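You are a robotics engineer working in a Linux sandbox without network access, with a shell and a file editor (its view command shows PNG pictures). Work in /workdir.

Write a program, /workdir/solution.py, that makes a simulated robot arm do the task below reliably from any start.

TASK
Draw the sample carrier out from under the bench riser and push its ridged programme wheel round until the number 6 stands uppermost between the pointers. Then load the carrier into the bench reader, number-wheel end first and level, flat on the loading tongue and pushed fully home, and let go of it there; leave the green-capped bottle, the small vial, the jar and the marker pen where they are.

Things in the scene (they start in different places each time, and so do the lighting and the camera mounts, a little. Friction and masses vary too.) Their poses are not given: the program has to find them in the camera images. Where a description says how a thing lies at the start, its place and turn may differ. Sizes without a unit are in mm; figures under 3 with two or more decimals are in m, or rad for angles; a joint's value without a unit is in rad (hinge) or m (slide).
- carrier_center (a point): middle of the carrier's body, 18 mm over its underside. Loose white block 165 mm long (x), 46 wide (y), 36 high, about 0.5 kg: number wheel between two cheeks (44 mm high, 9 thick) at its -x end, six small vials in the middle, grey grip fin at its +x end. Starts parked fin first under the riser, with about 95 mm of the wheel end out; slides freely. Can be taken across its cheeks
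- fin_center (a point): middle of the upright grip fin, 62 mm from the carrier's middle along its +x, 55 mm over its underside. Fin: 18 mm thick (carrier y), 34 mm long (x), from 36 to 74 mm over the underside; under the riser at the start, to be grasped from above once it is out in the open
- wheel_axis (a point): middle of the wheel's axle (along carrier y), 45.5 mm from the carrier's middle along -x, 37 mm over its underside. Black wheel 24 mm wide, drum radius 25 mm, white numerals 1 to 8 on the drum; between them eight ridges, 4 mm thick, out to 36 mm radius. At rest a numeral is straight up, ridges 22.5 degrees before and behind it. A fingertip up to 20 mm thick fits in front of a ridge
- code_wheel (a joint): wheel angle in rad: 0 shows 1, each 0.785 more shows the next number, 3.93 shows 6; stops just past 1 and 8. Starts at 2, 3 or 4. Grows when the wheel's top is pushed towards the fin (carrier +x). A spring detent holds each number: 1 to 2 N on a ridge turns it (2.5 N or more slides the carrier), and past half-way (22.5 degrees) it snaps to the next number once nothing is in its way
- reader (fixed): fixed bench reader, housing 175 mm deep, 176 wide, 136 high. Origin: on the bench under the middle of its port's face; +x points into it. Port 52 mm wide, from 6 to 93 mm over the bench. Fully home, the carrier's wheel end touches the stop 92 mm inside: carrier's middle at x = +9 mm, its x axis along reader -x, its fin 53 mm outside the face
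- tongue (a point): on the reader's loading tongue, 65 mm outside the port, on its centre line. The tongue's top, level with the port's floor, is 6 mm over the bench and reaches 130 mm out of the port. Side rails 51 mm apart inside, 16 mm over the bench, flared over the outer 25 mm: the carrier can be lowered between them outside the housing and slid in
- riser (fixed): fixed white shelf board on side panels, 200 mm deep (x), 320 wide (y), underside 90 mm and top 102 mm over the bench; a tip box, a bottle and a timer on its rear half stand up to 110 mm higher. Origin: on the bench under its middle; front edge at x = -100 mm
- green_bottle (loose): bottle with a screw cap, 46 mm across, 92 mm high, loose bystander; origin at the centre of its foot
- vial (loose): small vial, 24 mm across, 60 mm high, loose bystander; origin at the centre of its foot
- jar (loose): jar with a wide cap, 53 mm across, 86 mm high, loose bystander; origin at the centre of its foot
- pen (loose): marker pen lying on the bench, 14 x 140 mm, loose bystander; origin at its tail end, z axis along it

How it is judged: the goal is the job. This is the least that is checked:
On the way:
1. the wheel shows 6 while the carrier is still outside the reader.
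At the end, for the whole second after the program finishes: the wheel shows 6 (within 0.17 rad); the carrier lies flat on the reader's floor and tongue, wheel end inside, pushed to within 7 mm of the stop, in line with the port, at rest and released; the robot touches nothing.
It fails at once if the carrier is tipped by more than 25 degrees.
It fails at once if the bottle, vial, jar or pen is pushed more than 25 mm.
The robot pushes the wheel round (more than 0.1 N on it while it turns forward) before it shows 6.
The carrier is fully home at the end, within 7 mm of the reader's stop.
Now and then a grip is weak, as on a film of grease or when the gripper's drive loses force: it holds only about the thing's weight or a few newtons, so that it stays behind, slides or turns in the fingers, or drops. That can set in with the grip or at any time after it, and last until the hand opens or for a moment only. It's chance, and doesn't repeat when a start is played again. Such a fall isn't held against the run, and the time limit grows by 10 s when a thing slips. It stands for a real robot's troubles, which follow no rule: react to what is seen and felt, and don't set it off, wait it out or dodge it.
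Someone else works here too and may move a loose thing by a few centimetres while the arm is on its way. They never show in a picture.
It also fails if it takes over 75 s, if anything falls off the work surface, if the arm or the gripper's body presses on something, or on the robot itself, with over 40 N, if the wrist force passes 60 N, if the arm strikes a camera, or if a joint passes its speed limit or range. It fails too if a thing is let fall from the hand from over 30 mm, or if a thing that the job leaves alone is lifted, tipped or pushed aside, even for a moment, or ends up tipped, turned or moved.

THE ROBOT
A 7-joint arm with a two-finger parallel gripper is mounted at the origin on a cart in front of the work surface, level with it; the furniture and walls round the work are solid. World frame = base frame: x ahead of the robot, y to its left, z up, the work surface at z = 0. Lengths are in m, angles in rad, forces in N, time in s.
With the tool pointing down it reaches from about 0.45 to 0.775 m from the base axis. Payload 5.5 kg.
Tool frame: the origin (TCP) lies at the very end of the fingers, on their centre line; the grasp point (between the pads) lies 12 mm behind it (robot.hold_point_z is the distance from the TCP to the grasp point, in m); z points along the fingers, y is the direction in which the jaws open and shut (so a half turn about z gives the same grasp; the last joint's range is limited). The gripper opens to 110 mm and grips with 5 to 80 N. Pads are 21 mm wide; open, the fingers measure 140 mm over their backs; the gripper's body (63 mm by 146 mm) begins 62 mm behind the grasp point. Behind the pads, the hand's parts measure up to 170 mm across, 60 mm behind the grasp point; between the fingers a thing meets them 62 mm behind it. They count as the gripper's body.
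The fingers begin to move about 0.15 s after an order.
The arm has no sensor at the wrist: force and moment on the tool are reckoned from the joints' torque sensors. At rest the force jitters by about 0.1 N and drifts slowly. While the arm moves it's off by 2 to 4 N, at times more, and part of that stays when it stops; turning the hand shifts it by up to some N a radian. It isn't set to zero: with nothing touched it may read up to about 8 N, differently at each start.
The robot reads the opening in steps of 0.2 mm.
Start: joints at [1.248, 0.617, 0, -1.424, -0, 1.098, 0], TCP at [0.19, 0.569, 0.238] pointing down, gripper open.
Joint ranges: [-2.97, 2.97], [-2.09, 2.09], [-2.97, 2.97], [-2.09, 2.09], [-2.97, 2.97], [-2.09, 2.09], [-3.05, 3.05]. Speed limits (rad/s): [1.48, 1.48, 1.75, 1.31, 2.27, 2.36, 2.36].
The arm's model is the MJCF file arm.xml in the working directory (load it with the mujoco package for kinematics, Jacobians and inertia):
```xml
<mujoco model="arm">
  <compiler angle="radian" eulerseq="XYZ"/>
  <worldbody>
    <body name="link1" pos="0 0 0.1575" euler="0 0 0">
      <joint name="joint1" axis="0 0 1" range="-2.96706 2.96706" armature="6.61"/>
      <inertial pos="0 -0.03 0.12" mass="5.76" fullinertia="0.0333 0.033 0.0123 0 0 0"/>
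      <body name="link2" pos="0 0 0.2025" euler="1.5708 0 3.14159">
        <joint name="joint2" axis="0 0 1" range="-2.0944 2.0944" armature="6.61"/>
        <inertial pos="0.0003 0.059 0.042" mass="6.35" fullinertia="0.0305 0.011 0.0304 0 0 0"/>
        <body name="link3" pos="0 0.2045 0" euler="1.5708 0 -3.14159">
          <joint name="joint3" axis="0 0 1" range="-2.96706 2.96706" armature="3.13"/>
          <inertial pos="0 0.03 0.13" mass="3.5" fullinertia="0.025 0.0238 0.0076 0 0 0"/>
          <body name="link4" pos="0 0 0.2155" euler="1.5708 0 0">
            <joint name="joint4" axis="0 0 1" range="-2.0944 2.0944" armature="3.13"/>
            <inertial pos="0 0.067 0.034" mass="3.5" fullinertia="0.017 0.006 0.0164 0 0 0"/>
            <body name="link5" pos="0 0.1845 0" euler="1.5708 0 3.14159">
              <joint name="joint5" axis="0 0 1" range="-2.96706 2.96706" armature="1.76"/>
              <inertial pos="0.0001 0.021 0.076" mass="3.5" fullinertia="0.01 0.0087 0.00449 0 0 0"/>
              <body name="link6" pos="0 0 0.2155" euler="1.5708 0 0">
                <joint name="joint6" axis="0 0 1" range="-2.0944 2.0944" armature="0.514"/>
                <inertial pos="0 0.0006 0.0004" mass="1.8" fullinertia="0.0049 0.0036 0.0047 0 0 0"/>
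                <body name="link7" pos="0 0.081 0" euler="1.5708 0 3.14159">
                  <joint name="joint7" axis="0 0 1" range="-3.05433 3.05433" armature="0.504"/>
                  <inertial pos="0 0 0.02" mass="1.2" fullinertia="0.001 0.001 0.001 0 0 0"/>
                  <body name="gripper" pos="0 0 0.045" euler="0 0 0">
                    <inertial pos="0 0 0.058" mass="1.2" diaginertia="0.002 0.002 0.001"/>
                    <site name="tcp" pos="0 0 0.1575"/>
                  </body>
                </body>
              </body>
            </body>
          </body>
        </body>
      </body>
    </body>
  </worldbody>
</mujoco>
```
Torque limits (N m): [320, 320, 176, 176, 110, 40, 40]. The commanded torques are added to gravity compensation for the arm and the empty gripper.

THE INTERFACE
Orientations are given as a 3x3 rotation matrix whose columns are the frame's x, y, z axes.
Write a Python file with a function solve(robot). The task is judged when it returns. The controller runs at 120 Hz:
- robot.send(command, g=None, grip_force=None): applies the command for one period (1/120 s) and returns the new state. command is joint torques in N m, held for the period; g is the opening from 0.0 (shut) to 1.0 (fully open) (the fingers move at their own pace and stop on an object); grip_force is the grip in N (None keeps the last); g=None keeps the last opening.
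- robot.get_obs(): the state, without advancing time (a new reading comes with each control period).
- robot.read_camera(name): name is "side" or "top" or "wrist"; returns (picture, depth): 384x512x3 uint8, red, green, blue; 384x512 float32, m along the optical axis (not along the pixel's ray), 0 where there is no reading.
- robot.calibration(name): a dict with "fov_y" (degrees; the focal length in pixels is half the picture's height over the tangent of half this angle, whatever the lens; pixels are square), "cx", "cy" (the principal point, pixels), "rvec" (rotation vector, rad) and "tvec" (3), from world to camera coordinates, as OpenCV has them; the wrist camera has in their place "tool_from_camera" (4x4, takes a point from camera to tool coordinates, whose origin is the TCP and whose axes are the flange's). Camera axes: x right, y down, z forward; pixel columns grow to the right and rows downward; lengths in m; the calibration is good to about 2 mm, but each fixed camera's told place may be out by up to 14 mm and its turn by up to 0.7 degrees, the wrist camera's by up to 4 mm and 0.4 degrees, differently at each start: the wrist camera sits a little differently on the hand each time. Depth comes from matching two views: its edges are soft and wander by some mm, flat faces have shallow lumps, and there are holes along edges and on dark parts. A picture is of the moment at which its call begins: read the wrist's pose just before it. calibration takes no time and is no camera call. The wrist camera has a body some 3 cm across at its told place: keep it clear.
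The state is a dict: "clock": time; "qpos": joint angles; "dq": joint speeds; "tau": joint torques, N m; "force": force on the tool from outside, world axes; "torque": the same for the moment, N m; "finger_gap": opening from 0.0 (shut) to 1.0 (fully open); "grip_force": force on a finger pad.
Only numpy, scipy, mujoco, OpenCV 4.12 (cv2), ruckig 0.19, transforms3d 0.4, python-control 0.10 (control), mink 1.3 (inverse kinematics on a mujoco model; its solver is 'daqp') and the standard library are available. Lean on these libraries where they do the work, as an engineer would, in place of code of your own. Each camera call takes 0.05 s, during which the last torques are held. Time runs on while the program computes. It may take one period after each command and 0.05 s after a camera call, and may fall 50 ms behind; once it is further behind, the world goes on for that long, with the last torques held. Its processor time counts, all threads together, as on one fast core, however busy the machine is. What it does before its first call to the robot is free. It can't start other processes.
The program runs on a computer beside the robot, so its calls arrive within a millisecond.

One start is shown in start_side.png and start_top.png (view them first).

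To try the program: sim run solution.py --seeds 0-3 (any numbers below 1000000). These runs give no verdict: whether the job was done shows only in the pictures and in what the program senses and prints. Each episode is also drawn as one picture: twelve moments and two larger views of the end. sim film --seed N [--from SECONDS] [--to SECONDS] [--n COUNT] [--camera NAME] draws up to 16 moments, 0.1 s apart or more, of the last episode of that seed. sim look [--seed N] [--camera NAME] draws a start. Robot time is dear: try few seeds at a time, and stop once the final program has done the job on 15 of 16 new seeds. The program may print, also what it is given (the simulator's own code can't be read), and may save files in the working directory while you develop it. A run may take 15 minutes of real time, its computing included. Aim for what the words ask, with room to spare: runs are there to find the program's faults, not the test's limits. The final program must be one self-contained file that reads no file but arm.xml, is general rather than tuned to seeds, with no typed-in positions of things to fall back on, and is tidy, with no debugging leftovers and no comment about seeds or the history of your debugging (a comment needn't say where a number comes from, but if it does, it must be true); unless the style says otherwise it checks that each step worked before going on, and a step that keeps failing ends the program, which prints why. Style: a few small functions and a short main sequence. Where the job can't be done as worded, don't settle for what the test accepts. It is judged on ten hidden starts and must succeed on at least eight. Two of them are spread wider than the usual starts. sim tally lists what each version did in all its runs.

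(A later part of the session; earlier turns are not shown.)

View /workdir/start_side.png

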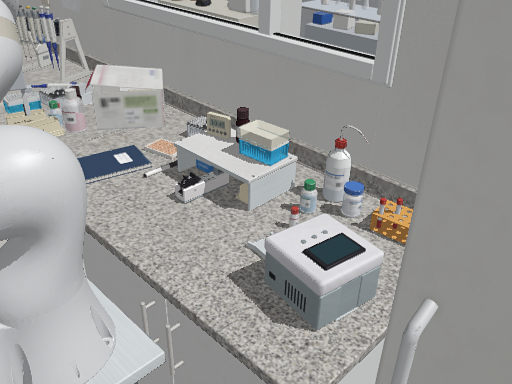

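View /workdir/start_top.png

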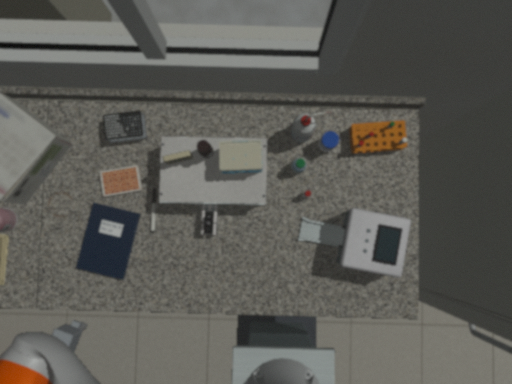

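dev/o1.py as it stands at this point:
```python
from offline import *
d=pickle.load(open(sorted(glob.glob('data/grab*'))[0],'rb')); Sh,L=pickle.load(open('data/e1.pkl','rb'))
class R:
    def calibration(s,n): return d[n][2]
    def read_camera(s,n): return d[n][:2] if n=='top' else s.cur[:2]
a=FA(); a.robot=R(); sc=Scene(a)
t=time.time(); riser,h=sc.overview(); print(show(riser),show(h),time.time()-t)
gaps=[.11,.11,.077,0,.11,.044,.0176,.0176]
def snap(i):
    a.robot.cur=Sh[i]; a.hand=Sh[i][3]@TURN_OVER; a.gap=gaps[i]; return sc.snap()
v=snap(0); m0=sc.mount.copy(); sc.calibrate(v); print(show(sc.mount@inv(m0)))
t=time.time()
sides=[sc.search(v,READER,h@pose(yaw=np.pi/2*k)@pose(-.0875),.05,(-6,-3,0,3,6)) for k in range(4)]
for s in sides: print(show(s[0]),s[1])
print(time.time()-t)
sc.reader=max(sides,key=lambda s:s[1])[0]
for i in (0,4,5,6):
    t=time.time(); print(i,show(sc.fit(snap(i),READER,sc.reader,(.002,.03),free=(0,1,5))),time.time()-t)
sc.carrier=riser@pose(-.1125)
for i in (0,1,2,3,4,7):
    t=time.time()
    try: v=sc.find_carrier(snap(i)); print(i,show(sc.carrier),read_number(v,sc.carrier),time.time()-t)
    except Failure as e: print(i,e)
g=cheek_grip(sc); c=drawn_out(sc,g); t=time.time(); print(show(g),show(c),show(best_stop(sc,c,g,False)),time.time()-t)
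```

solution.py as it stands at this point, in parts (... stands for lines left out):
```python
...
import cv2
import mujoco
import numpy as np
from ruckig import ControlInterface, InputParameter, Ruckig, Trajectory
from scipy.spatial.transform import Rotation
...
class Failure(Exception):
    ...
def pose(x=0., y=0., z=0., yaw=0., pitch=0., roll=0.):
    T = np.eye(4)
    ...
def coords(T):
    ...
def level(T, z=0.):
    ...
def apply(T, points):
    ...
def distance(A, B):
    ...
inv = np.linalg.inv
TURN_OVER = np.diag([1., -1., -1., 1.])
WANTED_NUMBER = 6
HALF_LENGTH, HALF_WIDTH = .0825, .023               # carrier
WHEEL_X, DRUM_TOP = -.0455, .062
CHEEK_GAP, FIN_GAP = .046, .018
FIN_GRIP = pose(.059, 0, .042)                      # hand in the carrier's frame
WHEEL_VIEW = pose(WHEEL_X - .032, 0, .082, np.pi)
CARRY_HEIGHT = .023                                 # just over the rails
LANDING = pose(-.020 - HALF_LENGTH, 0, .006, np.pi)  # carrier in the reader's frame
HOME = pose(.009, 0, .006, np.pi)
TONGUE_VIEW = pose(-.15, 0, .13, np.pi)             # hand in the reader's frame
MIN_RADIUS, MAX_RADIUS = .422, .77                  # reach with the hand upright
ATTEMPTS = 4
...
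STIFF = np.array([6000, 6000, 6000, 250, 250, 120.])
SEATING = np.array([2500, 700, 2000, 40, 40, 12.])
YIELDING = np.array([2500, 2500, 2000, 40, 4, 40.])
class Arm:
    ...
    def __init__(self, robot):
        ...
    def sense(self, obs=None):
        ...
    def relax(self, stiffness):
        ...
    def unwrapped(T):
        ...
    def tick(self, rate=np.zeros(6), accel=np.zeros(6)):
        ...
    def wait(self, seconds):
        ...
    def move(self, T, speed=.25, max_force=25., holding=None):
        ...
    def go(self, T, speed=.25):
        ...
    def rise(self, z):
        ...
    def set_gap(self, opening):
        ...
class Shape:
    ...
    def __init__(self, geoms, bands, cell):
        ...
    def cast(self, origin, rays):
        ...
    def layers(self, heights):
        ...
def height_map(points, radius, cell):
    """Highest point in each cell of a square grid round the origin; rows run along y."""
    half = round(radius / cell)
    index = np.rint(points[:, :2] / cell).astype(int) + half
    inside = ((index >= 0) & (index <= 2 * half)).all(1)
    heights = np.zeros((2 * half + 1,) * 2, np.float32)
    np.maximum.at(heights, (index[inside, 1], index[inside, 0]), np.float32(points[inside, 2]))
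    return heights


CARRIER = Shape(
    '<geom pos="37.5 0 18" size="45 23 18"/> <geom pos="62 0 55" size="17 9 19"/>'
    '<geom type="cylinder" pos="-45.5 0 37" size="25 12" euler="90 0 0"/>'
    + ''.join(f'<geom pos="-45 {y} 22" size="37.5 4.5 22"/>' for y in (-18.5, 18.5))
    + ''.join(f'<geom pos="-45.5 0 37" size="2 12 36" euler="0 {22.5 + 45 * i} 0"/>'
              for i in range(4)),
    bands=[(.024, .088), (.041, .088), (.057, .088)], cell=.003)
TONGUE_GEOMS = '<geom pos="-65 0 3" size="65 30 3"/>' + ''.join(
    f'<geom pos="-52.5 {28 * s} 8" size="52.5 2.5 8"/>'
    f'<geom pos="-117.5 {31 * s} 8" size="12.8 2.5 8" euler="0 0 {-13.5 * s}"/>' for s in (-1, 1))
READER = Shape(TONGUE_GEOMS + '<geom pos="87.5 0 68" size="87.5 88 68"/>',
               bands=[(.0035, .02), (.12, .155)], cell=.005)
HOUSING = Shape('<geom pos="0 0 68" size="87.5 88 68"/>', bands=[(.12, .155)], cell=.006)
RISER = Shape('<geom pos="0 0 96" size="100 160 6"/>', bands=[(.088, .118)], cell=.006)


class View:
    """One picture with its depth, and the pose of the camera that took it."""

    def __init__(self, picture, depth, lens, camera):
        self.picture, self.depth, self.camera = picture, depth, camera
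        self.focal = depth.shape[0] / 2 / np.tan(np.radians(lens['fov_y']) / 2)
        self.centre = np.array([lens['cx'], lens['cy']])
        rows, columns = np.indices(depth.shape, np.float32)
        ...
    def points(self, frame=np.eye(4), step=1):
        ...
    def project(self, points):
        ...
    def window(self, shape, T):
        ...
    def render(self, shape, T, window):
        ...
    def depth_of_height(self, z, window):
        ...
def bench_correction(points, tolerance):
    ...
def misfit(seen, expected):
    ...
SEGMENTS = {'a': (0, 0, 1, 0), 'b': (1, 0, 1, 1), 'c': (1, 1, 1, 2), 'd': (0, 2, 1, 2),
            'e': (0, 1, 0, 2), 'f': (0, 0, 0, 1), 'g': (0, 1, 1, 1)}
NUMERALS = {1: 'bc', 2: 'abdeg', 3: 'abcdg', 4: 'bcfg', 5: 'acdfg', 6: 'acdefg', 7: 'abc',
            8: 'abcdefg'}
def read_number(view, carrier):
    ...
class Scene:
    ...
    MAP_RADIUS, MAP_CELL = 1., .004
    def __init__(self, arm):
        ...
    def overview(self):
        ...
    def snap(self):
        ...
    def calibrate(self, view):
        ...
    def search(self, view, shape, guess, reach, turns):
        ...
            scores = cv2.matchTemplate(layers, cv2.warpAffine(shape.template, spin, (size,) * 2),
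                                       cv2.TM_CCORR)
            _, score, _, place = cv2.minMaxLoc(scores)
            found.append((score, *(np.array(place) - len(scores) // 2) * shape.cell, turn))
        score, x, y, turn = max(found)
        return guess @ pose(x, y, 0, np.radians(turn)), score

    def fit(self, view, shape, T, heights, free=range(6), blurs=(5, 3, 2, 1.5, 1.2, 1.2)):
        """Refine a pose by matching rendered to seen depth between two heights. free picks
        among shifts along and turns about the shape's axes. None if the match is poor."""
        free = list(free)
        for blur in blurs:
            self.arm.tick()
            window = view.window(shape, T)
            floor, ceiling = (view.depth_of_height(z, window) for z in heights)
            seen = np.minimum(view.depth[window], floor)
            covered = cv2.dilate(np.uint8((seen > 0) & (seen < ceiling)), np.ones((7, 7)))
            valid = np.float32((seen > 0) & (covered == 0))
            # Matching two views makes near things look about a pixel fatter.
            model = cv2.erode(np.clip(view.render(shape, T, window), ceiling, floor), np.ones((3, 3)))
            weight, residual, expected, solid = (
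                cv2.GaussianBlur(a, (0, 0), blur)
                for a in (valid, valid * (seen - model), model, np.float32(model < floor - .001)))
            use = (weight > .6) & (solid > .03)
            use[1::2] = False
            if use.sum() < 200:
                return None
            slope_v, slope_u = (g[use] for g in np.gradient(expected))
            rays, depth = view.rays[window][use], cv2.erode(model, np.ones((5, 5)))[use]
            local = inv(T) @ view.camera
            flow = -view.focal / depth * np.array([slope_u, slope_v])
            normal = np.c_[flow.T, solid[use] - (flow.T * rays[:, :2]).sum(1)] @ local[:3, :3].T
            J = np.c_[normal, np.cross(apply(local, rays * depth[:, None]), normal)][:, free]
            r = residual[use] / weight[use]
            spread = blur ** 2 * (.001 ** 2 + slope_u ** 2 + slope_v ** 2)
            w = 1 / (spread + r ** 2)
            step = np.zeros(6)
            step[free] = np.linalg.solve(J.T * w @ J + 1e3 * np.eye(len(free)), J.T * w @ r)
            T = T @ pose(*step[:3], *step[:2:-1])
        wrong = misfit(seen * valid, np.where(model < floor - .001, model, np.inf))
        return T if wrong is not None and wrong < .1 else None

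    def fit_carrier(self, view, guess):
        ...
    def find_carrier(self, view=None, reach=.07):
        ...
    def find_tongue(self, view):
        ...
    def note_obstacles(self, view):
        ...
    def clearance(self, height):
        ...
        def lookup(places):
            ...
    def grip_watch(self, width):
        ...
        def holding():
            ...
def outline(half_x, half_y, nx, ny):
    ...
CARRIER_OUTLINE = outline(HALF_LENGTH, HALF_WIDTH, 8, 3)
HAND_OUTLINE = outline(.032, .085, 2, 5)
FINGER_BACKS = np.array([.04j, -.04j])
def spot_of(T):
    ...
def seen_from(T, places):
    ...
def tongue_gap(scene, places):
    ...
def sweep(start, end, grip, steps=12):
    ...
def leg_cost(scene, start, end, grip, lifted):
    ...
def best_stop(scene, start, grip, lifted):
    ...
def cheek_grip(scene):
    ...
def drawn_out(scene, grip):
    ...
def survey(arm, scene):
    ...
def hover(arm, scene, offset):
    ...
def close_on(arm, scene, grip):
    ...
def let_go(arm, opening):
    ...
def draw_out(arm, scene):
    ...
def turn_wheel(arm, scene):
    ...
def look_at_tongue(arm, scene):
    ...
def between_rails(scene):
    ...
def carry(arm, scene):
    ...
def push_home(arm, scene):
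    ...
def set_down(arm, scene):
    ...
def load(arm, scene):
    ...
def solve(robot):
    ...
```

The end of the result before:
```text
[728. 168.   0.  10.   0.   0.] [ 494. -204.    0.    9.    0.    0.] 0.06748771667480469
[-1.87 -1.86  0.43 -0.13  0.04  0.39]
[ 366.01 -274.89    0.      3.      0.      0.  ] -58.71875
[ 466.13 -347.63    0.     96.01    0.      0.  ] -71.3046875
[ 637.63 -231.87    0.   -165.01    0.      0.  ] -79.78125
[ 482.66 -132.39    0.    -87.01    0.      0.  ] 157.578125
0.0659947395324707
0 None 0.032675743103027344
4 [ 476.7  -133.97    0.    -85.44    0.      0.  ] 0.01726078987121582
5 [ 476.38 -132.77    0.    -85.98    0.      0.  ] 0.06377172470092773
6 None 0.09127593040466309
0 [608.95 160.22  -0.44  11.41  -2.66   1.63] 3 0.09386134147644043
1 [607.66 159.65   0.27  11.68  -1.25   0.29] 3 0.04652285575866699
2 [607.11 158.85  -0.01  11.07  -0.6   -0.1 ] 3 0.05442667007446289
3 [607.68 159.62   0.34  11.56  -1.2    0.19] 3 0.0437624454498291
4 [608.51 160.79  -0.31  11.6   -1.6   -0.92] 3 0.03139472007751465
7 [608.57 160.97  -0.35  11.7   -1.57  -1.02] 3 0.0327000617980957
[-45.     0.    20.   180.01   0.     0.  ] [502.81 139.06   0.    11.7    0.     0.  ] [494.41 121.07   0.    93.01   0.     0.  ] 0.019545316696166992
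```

```bash
cd /workdir; cat >> dev/offline.py <<'E'
import matplotlib; matplotlib.use('Agg'); import matplotlib.pyplot as plt
def resid(ax,v,shape,T,lo,hi):
    w=v.window(shape,T); floor=v.depth_of_height(lo,w); ce=v.depth_of_height(hi,w)
    model=np.clip(v.render(shape,T,w),ce,floor); seen=np.where(v.depth[w]>0,np.clip(v.depth[w],ce,floor),np.nan)
    ax[0].imshow((floor-seen)*1e3,cmap='turbo'); ax[1].imshow((model-seen)*1e3,cmap='RdBu_r',vmin=-6,vmax=6)
E
cat >> dev/o1.py <<'E'
fig,ax=plt.subplots(2,5,figsize=(22,14))
for k,i in enumerate((1,3)):
    v=snap(i); T=sc.fit(v,CARRIER,level(sc.carrier),(.02,.087),free=(0,1,5),blurs=[2]*5+[1]*10); print(show(T),show(sc.fit(v,CARRIER,T,(.02,.087),blurs=[1]*20))); resid(ax[:,k],v,CARRIER,T,.0,.087)
T=sc.reader
for k,i in enumerate((0,5,6)):
    v=snap(i); T=sc.fit(v,READER,T,(.002,.03),free=(0,1,5),blurs=[3]*10+[1]*10) if i else T; print(show(T)); 
    if T is None: T=pose(.4765,-.133,0,np.radians(-86))
    resid(ax[:,k+2],v,READER,T,-.002,.03)
plt.tight_layout(); plt.savefig('m.png',dpi=85)
E
python dev/o1.py | tail -5
```

View /workdir/m.png

```text
[606.05 160.54   0.    12.61   0.     0.  ] [606.94 160.72   0.31  12.74  -0.79  -0.16]
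[606.19 160.29   0.    11.97   0.     0.  ] [606.96 160.55   0.37  12.13  -0.68  -0.18]
[ 482.66 -132.39    0.    -87.01    0.      0.  ]
[ 478.25 -131.95    0.    -82.78    0.      0.  ]
[ 478.25 -131.76    0.    -82.75    0.      0.  ]
```

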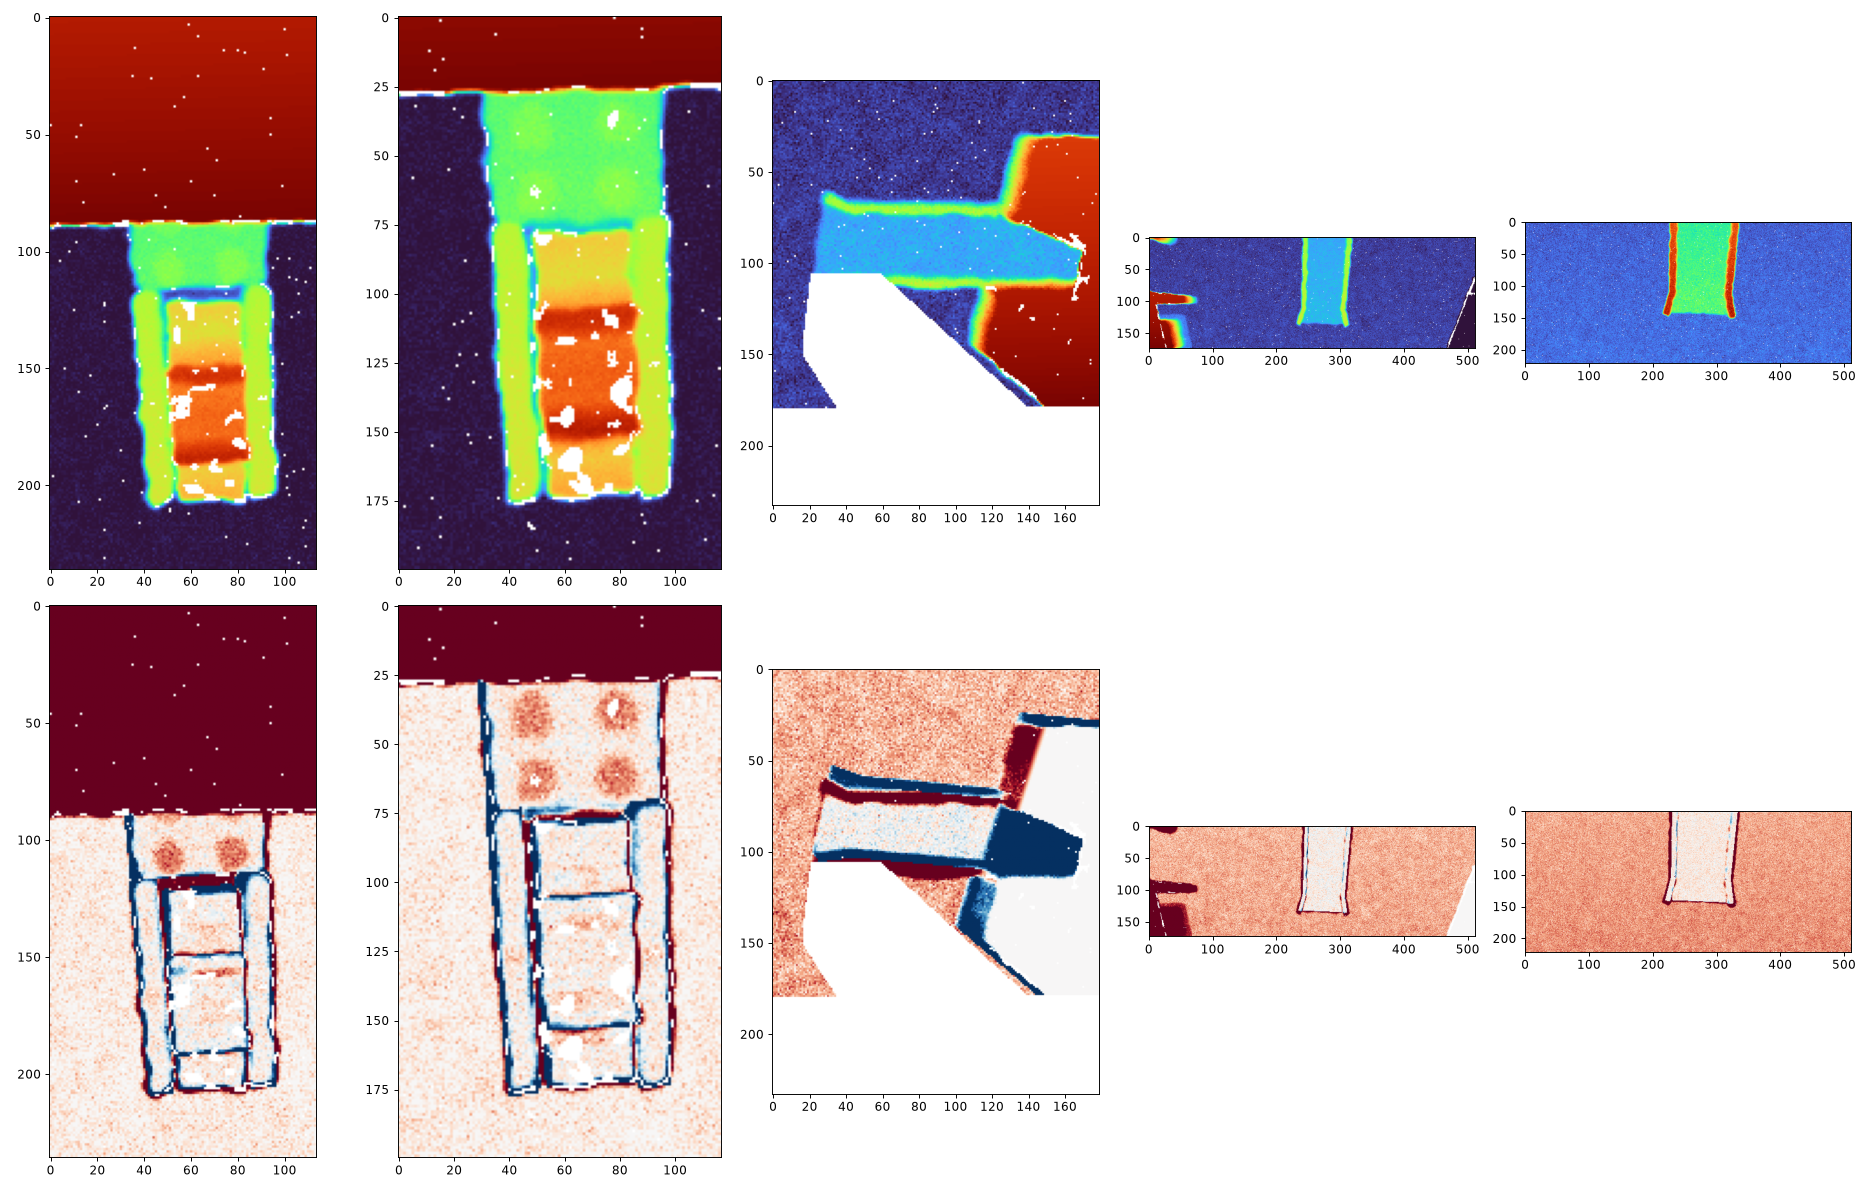

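```bash
cd /workdir; python - <<'E'
s=open('solution.py').read()
s=s.replace('''            # Matching two views makes near things look about a pixel fatter.
            model = cv2.erode(np.clip(view.render(shape, T, window), ceiling, floor), np.ones((3, 3)))
''','''            model = np.clip(view.render(shape, T, window), ceiling, floor)
''')
s=s.replace('''<geom pos="37.5 0 18" size="45 23 18"/>''','''<geom pos="38 0 18" size="44.5 23 18"/>''')
s=s.replace('''    + ''.join(f'<geom pos="-45 {y} 22" size="37.5 4.5 22"/>' for y in (-18.5, 18.5))
''','''    + ''.join(f'<geom pos="-45 {y} 22" size="37.5 4.5 22"/>' for y in (-18.5, 18.5))
    + ''.join(f'<geom type="cylinder" pos="{x} {y} 36" size="5 2"/>'
              for x in (2, 18, 34) for y in (-11, 11))
''')
a=s.index("TONGUE_GEOMS ="); b=s.index("HOUSING =")
s=s[:a]+'''READER = Shape(
    '<geom pos="-19 0 3" size="111 31 3"/> <geom pos="87.5 0 114.5" size="87.5 88 21.5"/>'
    + ''.join(f'<geom pos="87.5 {57 * s} 47" size="87.5 31 47"/>'
              f'<geom pos="-52.5 {28.5 * s} 8" size="52.5 3 8"/>'
              f'<geom pos="-117.5 {31.5 * s} 8" size="12.8 3 8" euler="0 0 {-13.5 * s}"/>'
              for s in (-1, 1)),
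    bands=[(.0035, .02), (.12, .155)], cell=.005)
'''+s[b:]
s=s.replace("blurs=(5, 3, 2, 1.5, 1.2, 1.2)","blurs=(7, 6, 5, 4, 3, 2, 2, 1.5, 1.5)").replace("w = 1 / (spread + r ** 2)","w = 1 / (spread + r ** 2 / 4)")
open('solution.py','w').write(s)
E
python dev/o1.py
```

View /workdir/m.png

```text
[728. 168.   0.  10.   0.   0.] [ 494. -204.    0.    9.    0.    0.] 0.09007930755615234
[-1.87 -1.86  0.43 -0.13  0.04  0.39]
[ 366.01 -274.89    0.      3.      0.      0.  ] -58.71875
[ 466.13 -347.63    0.     96.01    0.      0.  ] -71.3046875
[ 637.63 -231.87    0.   -165.01    0.      0.  ] -79.78125
[ 482.66 -132.39    0.    -87.01    0.      0.  ] 157.578125
0.06908440589904785
0 [ 478.4  -132.83    0.    -82.67    0.      0.  ] 0.061676979064941406
4 [ 479.45 -130.33    0.    -82.      0.      0.  ] 0.025565385818481445
5 [ 478.18 -129.76    0.    -82.72    0.      0.  ] 0.10296392440795898
6 [ 478.3  -130.07    0.    -82.66    0.      0.  ] 0.14226198196411133
0 [607.   158.91  -0.11  11.46  -0.67  -0.28] 3 0.03977489471435547
1 [606.42 159.36   0.31  11.54  -0.29   0.01] 3 0.06490397453308105
2 [606.32 159.19   0.25  11.33  -0.2   -0.02] 3 0.0667574405670166
3 [606.62 159.31   0.37  11.48  -0.35  -0.21] 3 0.052350759506225586
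4 [607.19 159.61   0.06  11.18  -0.47  -0.23] 3 0.040489912033081055
7 [607.14 159.85   0.03  11.19  -0.42   0.03] 3 0.039551496505737305
[-45.     0.    20.   180.01   0.     0.  ] [501.2  138.9    0.    11.19   0.     0.  ] [494.41 121.07   0.    93.01   0.     0.  ] 0.018422842025756836
[606.24 159.27   0.    11.49   0.     0.  ] [606.44 159.35   0.4   11.49  -0.26   0.04]
[606.24 159.35   0.    11.42   0.     0.  ] [606.44 159.38   0.41  11.45  -0.22  -0.09]
[ 482.66 -132.39    0.    -87.01    0.      0.  ]
[ 478.26 -130.37    0.    -82.72    0.      0.  ]
[ 478.29 -130.55    0.    -82.7     0.      0.  ]
```

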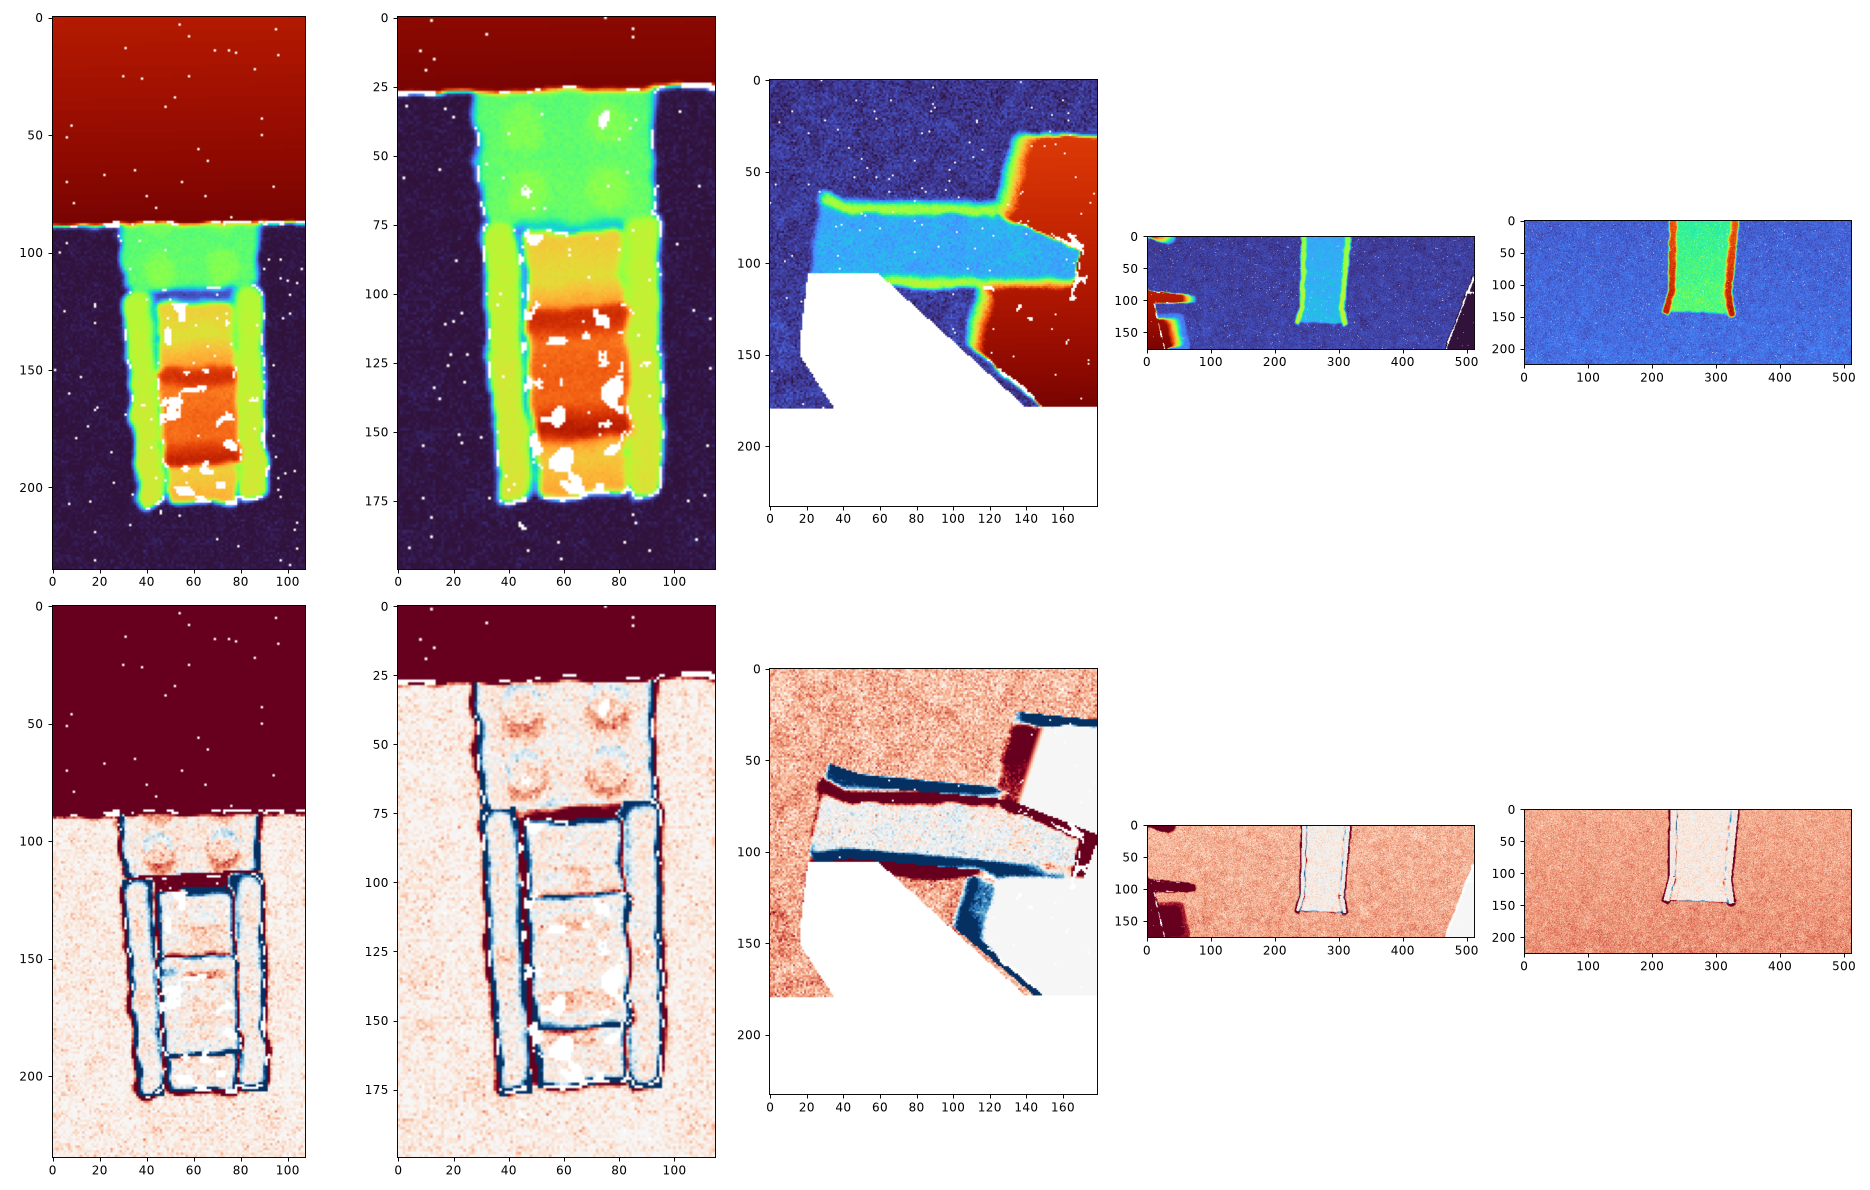

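```bash
cd /workdir; sed -i 's/<geom pos="38 0 18" size="44.5 23 18"\/>/<geom pos="37 0 18" size="45.5 23 18"\/>/; s/for x in (2, 18, 34)/for x in (.5, 16.5, 32.5)/' solution.py
cat > dev/tail.py <<'E'


# ======== development recorder ========
import pickle, time, traceback
np.set_printoptions(precision=1,suppress=True,linewidth=170)
_solve=solve; REC={'views':[],'log':[],'watch':[]}; VERB=True
def sh(T): return None if T is None else coords(T)*[1e3,1e3,1e3,57.3,57.3,57.3]
_move,_fit,_tick,_snap,_gw,_cal,_mis=Arm.move,Scene.fit,Arm.tick,Scene.snap,Scene.grip_watch,Scene.calibrate,misfit
LAST=[None]; TXT=[]
def say(*a): TXT.append(' '.join(str(x) for x in a))
_print=print
def print(*a): say('>>>',*a); _print(*a)
def misfit(a,b):
    r=_mis(a,b); LAST.append(r); return r
def move(s,T,*a,**k):
    t=s.obs['clock']; n=len(REC['log']); m=len(LAST); r=_move(s,T,*a,**k); L=np.array(REC['log'][n:])
    say(f'{t:5.2f} move',sh(T),r,'push max %.1f'%np.linalg.norm(L[:,7:10],axis=1).max(),'end',s.push,'err',(s.target[:3]-s.hand[:3,3])*1e3,'gap %.1f'%(s.gap*1e3),[None if x is None else round(float(x),2) for x in LAST[m:]]); return r
def fit(s,v,shape,T,*a,**k):
    r=_fit(s,v,shape,T,*a,**k); say(f"{s.arm.obs['clock']:5.2f}   fit v{len(REC['views'])-1}",'C' if shape is CARRIER else 'R',sh(r),'mis',LAST[-1]); REC.setdefault('fits',[]).append((len(REC['views'])-1,shape is CARRIER,T,r,v.camera)); return r
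def tick(s,*a):
    _tick(s,*a); o=s.obs; REC['log'].append(np.r_[o['clock'],s.hand[:3,3],s.target[:3],s.push,o['force'],o['qpos'],s.gap,o['grip_force']])
def snap(s):
    v=_snap(s); REC['views'].append((v.picture,v.raw_depth,v.camera,s.mount,s.arm.gap,s.arm.obs['clock'])); REC['lens']=s.lens; REC['scene']=s; return v
def gw(s,*a):
    r=_gw(s,*a); say('        in hand',sh(r[0])); return r
def cal(s,v):
    m=s.mount; _cal(s,v); say('calib',sh(s.mount@inv(m)))
Arm.move,Scene.fit,Arm.tick,Scene.snap,Scene.grip_watch,Scene.calibrate=move,fit,tick,snap,gw,cal
def solve(robot):
    try: _solve(robot)
    except Exception: traceback.print_exc(); say(traceback.format_exc())
    finally:
        s=REC.pop('scene',None); REC['heights']=s and s.heights; name='data/run_%d'%(time.time()*10%1e7)
        pickle.dump(REC,open(name+'.pkl','wb')); open(name+'.txt','w').write('\n'.join(TXT)+'\n'); _print(name,'t=%.1f'%REC['log'][-1][0])
E
cat > dev/run.sh <<'E'
cd /workdir; cat solution.py dev/tail.py > dev/logged.py; sim run dev/logged.py --seeds $1
E
bash dev/run.sh 0; cat $(ls -t data/run*.txt | head -1)
```

```text
seed 0: ran (35.29 s, 0.42 s of it while the program computed)
  peaks (forces smoothed over 0.04 s; joint_speed as a share of its limit): {'wrist_N': 24.39, 'joint_speed': 0.66}
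  printed:
    The wheel shows 3
    The wheel shows 4
    The wheel shows 5
    The wheel shows 6
    The carrier is -0.3 mm short of the stop.
    Done.
    data/run_2247457 t=34.0
seed 0 drawn, picture: /workdir/pics/film_3_0.png
1 run
 0.38 move [494.1  25.1 320.  180.    0.    0. ] True push max 10.0 end [ 1.7 -0.7  0.7] err [ 0.4 -0.5  0. ] gap 110.0 []
calib [-1.9 -1.9  0.7 -0.1  0.   0.4]
 2.88   fit v0 R [ 479.1 -131.8    0.   -82.2    0.     0. ] mis 0.0
 2.95   fit v0 C [607.1 159.1  -0.2  11.1  -0.6  -0.1] mis 0.0025940337224383916
 2.96 move [ 533.5  144.7   94.8 -168.9    0.     0. ] True push max 5.7 end [ 1.1  1.3 -1.2] err [ 0.3  0.3 -0.3] gap 68.0 []
 4.59   fit v1 C [606.7 159.3   0.7  11.4  -0.3  -0.2] mis 0.005256479970998732
 4.63 move [ 562.5  150.5   85.  -168.6    0.     0. ] True push max 3.3 end [ 2.6  0.2 -1.3] err [ 0.3  0.1 -0.1] gap 68.0 []
 5.14 move [ 562.5  150.5   20.5 -168.6    0.3    0.2] True push max 3.0 end [ 0.6 -0.1 -1.2] err [ 0.1  0.  -0.2] gap 68.0 []
 6.20   fit v2 C [605.7 159.6   0.6  11.6   0.4   0.2] mis 0.0
 6.93   fit v3 C [605.5 158.8   0.5  11.3   0.8  -0.4] mis 0.0008514261387824606
        in hand [ -44.1    0.2   19.5 -179.9    1.    -0.2]
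 6.93 move [ 456.7  129.1   20.  -168.6    0.     0. ] True push max 15.8 end [-11.8  -2.5  -3.4] err [-1.7 -0.4 -0.5] gap 45.6 [0.08, 0.03, 0.03, 0.03]
 7.98 move [451.   73.8  20.  -82.2   0.    0. ] True push max 11.6 end [-2.8 -2.9 -2.1] err [-0.4 -0.6 -0.4] gap 45.6 [0.03, 0.03, 0.03, 0.03, 0.03, 0.03]
10.01 move [451.1  73.8  85.  -82.3   0.    0. ] True push max 3.4 end [-1.  -0.2  1.7] err [-0.1 -0.   0.4] gap 62.1 []
10.89   fit v4 C [445.8 119.1   0.7  97.4   0.1  -0.1] mis 0.008569647865378623
10.90 move [455.7  42.2  82.7 -82.7   0.    0. ] True push max 2.3 end [ 0.6 -2.1 -0. ] err [ 0.  -0.2 -0. ] gap 0.5 []
11.63   fit v5 C [445.8 119.7   0.8  97.5  -0.2  -0.2] mis 0.011514247846255798
>>> The wheel shows 3
11.64 move [455.7  43.8  78.  -82.6   0.    0. ] True push max 1.5 end [ 0.2 -0.3 -1.4] err [ 0. -0. -0.] gap 0.5 []
11.93 move [455.6  44.8  63.5 -82.6   0.    0. ] True push max 2.2 end [ 0.6  0.  -2.1] err [ 0.   0.  -0.1] gap 0.5 []
12.32 move [452.3  69.6  68.  -82.6   0.    0. ] True push max 3.6 end [-0.2  0.6 -0.4] err [-0.   0.1 -0. ] gap 0.5 []
13.01 move [452.4  68.6  80.  -82.6   0.    0. ] True push max 1.8 end [-0.6 -0.2  1.6] err [-0.   0.   0.1] gap 0.5 []
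13.38 move [455.8  42.8  82.8 -82.6   0.    0. ] True push max 2.2 end [ 0.  -1.7  0.2] err [-0.  -0.2  0. ] gap 0.5 []
14.08   fit v6 C [445.8 119.6   0.8  97.3  -0.2  -0.2] mis 0.01225757702963647
>>> The wheel shows 4
14.09 move [455.5  43.7  78.  -82.7   0.    0. ] True push max 1.3 end [ 0.3  0.2 -1. ] err [-0. -0. -0.] gap 0.5 []
14.38 move [455.4  44.7  63.5 -82.7   0.    0. ] True push max 2.4 end [ 0.1  0.4 -1.7] err [ 0.   0.  -0.1] gap 0.5 []
14.78 move [452.2  69.5  68.  -82.7   0.    0. ] True push max 3.6 end [-0.1  1.  -0.3] err [-0.   0.1 -0. ] gap 0.5 []
15.46 move [452.4  68.5  80.  -82.7   0.    0. ] True push max 2.1 end [-0.8 -0.5  1.6] err [-0.   0.   0.1] gap 0.5 []
15.83 move [455.7  42.7  82.8 -82.7   0.    0. ] True push max 2.1 end [ 0.2 -1.8  0.4] err [ 0.  -0.2  0. ] gap 0.5 []
16.53   fit v7 C [445.7 119.6   0.8  97.3  -0.2  -0.1] mis 0.009629752614975926
>>> The wheel shows 5
16.54 move [455.4  43.7  78.  -82.7   0.    0. ] True push max 1.3 end [ 0.1  0.3 -0.6] err [-0. -0. -0.] gap 0.5 []
16.82 move [455.3  44.7  63.5 -82.7   0.    0. ] True push max 2.2 end [ 0.6  0.2 -1.9] err [ 0.   0.  -0.1] gap 0.5 []
17.23 move [452.1  69.5  68.  -82.7   0.    0. ] True push max 3.5 end [-0.2  1.  -0.7] err [-0.   0.1 -0. ] gap 0.5 []
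17.91 move [452.2  68.5  80.  -82.7   0.    0. ] True push max 2.1 end [-0.5  0.1  2. ] err [-0.   0.   0.1] gap 0.5 []
18.28 move [455.5  42.8  82.8 -82.7   0.    0. ] True push max 2.3 end [ 0.3 -1.5  0.4] err [ 0.  -0.2  0. ] gap 0.5 []
18.98   fit v8 C [445.7 119.8   0.7  97.3  -0.3  -0.2] mis 0.010509764978483946
>>> The wheel shows 6
18.99 move [455.5  42.8 130.  -82.7   0.    0. ] True push max 2.7 end [-1.   0.1  1.6] err [-0.1 -0.   0.3] gap 38.0 []
19.58 move [458.8  16.8 130.   97.8   0.    0. ] True push max 2.0 end [ 0.1  0.1 -0.1] err [ 0.   0.1 -0. ] gap 38.0 []
22.35   fit v9 R [ 478.7 -131.2    0.   -82.6    0.     0. ] mis 0.00020616431295742706
22.36 move [438.2 178.3  97.7  97.3   0.    0. ] True push max 6.4 end [-0.2  2.2 -0.6] err [-0.   0.5 -0.1] gap 38.0 []
23.62   fit v10 C [445.6 119.4   0.6  97.3   0.1  -0.1] mis 0.008529898163460701
23.63 move [438.1 178.   42.5  97.3   0.1  -0.1] True push max 3.0 end [ 0.4  0.2 -2.3] err [ 0.1  0.  -0.3] gap 38.0 []
24.62   fit v11 C [445.5 119.5   0.9  97.3   0.    0.1] mis 0.01637392080976481
25.32   fit v12 C [445.5 119.6   0.9  97.2  -0.2  -0. ] mis 0.006652717420462471
        in hand [59.  -0.1 41.5  0.   0.2 -0. ]
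25.32 move [438.1 178.   64.5  97.3   0.2  -0. ] True push max 7.5 end [0.6 0.2 5.7] err [0.1 0.  0.5] gap 17.7 [0.0, 0.0]
26.20   fit v13 C [445.3 119.7  22.1  97.3  -0.1   0.1] mis 0.0063478401205013715
        in hand [58.9 -0.1 41.4  0.   0.3 -0.2]
26.20 move [438.2 177.9  64.4  97.3   0.3  -0.2] True push max 6.6 end [-0.1  0.1  6.2] err [0.  0.  0.9] gap 17.7 []
26.36 move [457.9  28.8  64.4  97.5   0.3  -0.2] True push max 11.4 end [ 0.6 -9.4  5.7] err [ 0.  -0.6  0.9] gap 17.7 [0.01, 0.01, 0.0, 0.01, 0.01, 0.01]
27.98   fit v14 C [465.4 -29.2  22.3  97.4   0.2  -0. ] mis 0.0059957173447537475
        in hand [58.9 -0.  41.4  0.   0.3 -0.1]
27.98 move [457.8  28.8  64.4  97.5   0.3  -0.1] True push max 5.8 end [-0.1  0.1  5.3] err [ 0.  -0.1  0.9] gap 17.7 []
28.07 move [457.8  28.8  47.4  97.5   0.3  -0.1] False push max 15.5 end [ 1.3  0.5 -8.9] err [ 0.4 -0.  -1.3] gap 17.7 []
29.07   fit v15 C [464.2 -29.7   7.1  97.3   0.2   0.2] mis 0.005622229430208671
        in hand [59.   0.  41.5  0.1  0.  -0.2]
29.07 move [471.4 -75.7  47.5  97.6   0.   -0.2] True push max 7.4 end [ 0.5 -4.4 -2. ] err [ 0.3 -2.  -1.1] gap 17.7 [0.0, 0.0, 0.0, 0.01, 0.01, 0.0]
30.66 move [473.2 -89.6  47.5  97.6   0.   -0.2] False push max 15.4 end [  1.6 -12.   -2.1] err [ 0.6 -4.4 -1.1] gap 17.7 []
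32.04 move [472.8 -85.4 130.   97.5   0.    0. ] True push max 3.6 end [-0.9 -0.2  1.2] err [-0.2  0.   0.3] gap 38.0 []
32.77 move [459.2  17.5 130.   97.4   0.    0. ] True push max 4.9 end [-0.3  2.2 -0.3] err [-0.1  0.5  0. ] gap 38.0 []
33.78   fit v16 C [ 479.3 -140.5    7.3   97.3    1.     0.2] mis 0.006705783738474434
>>> The carrier is -0.3 mm short of the stop.
>>> Done.
```

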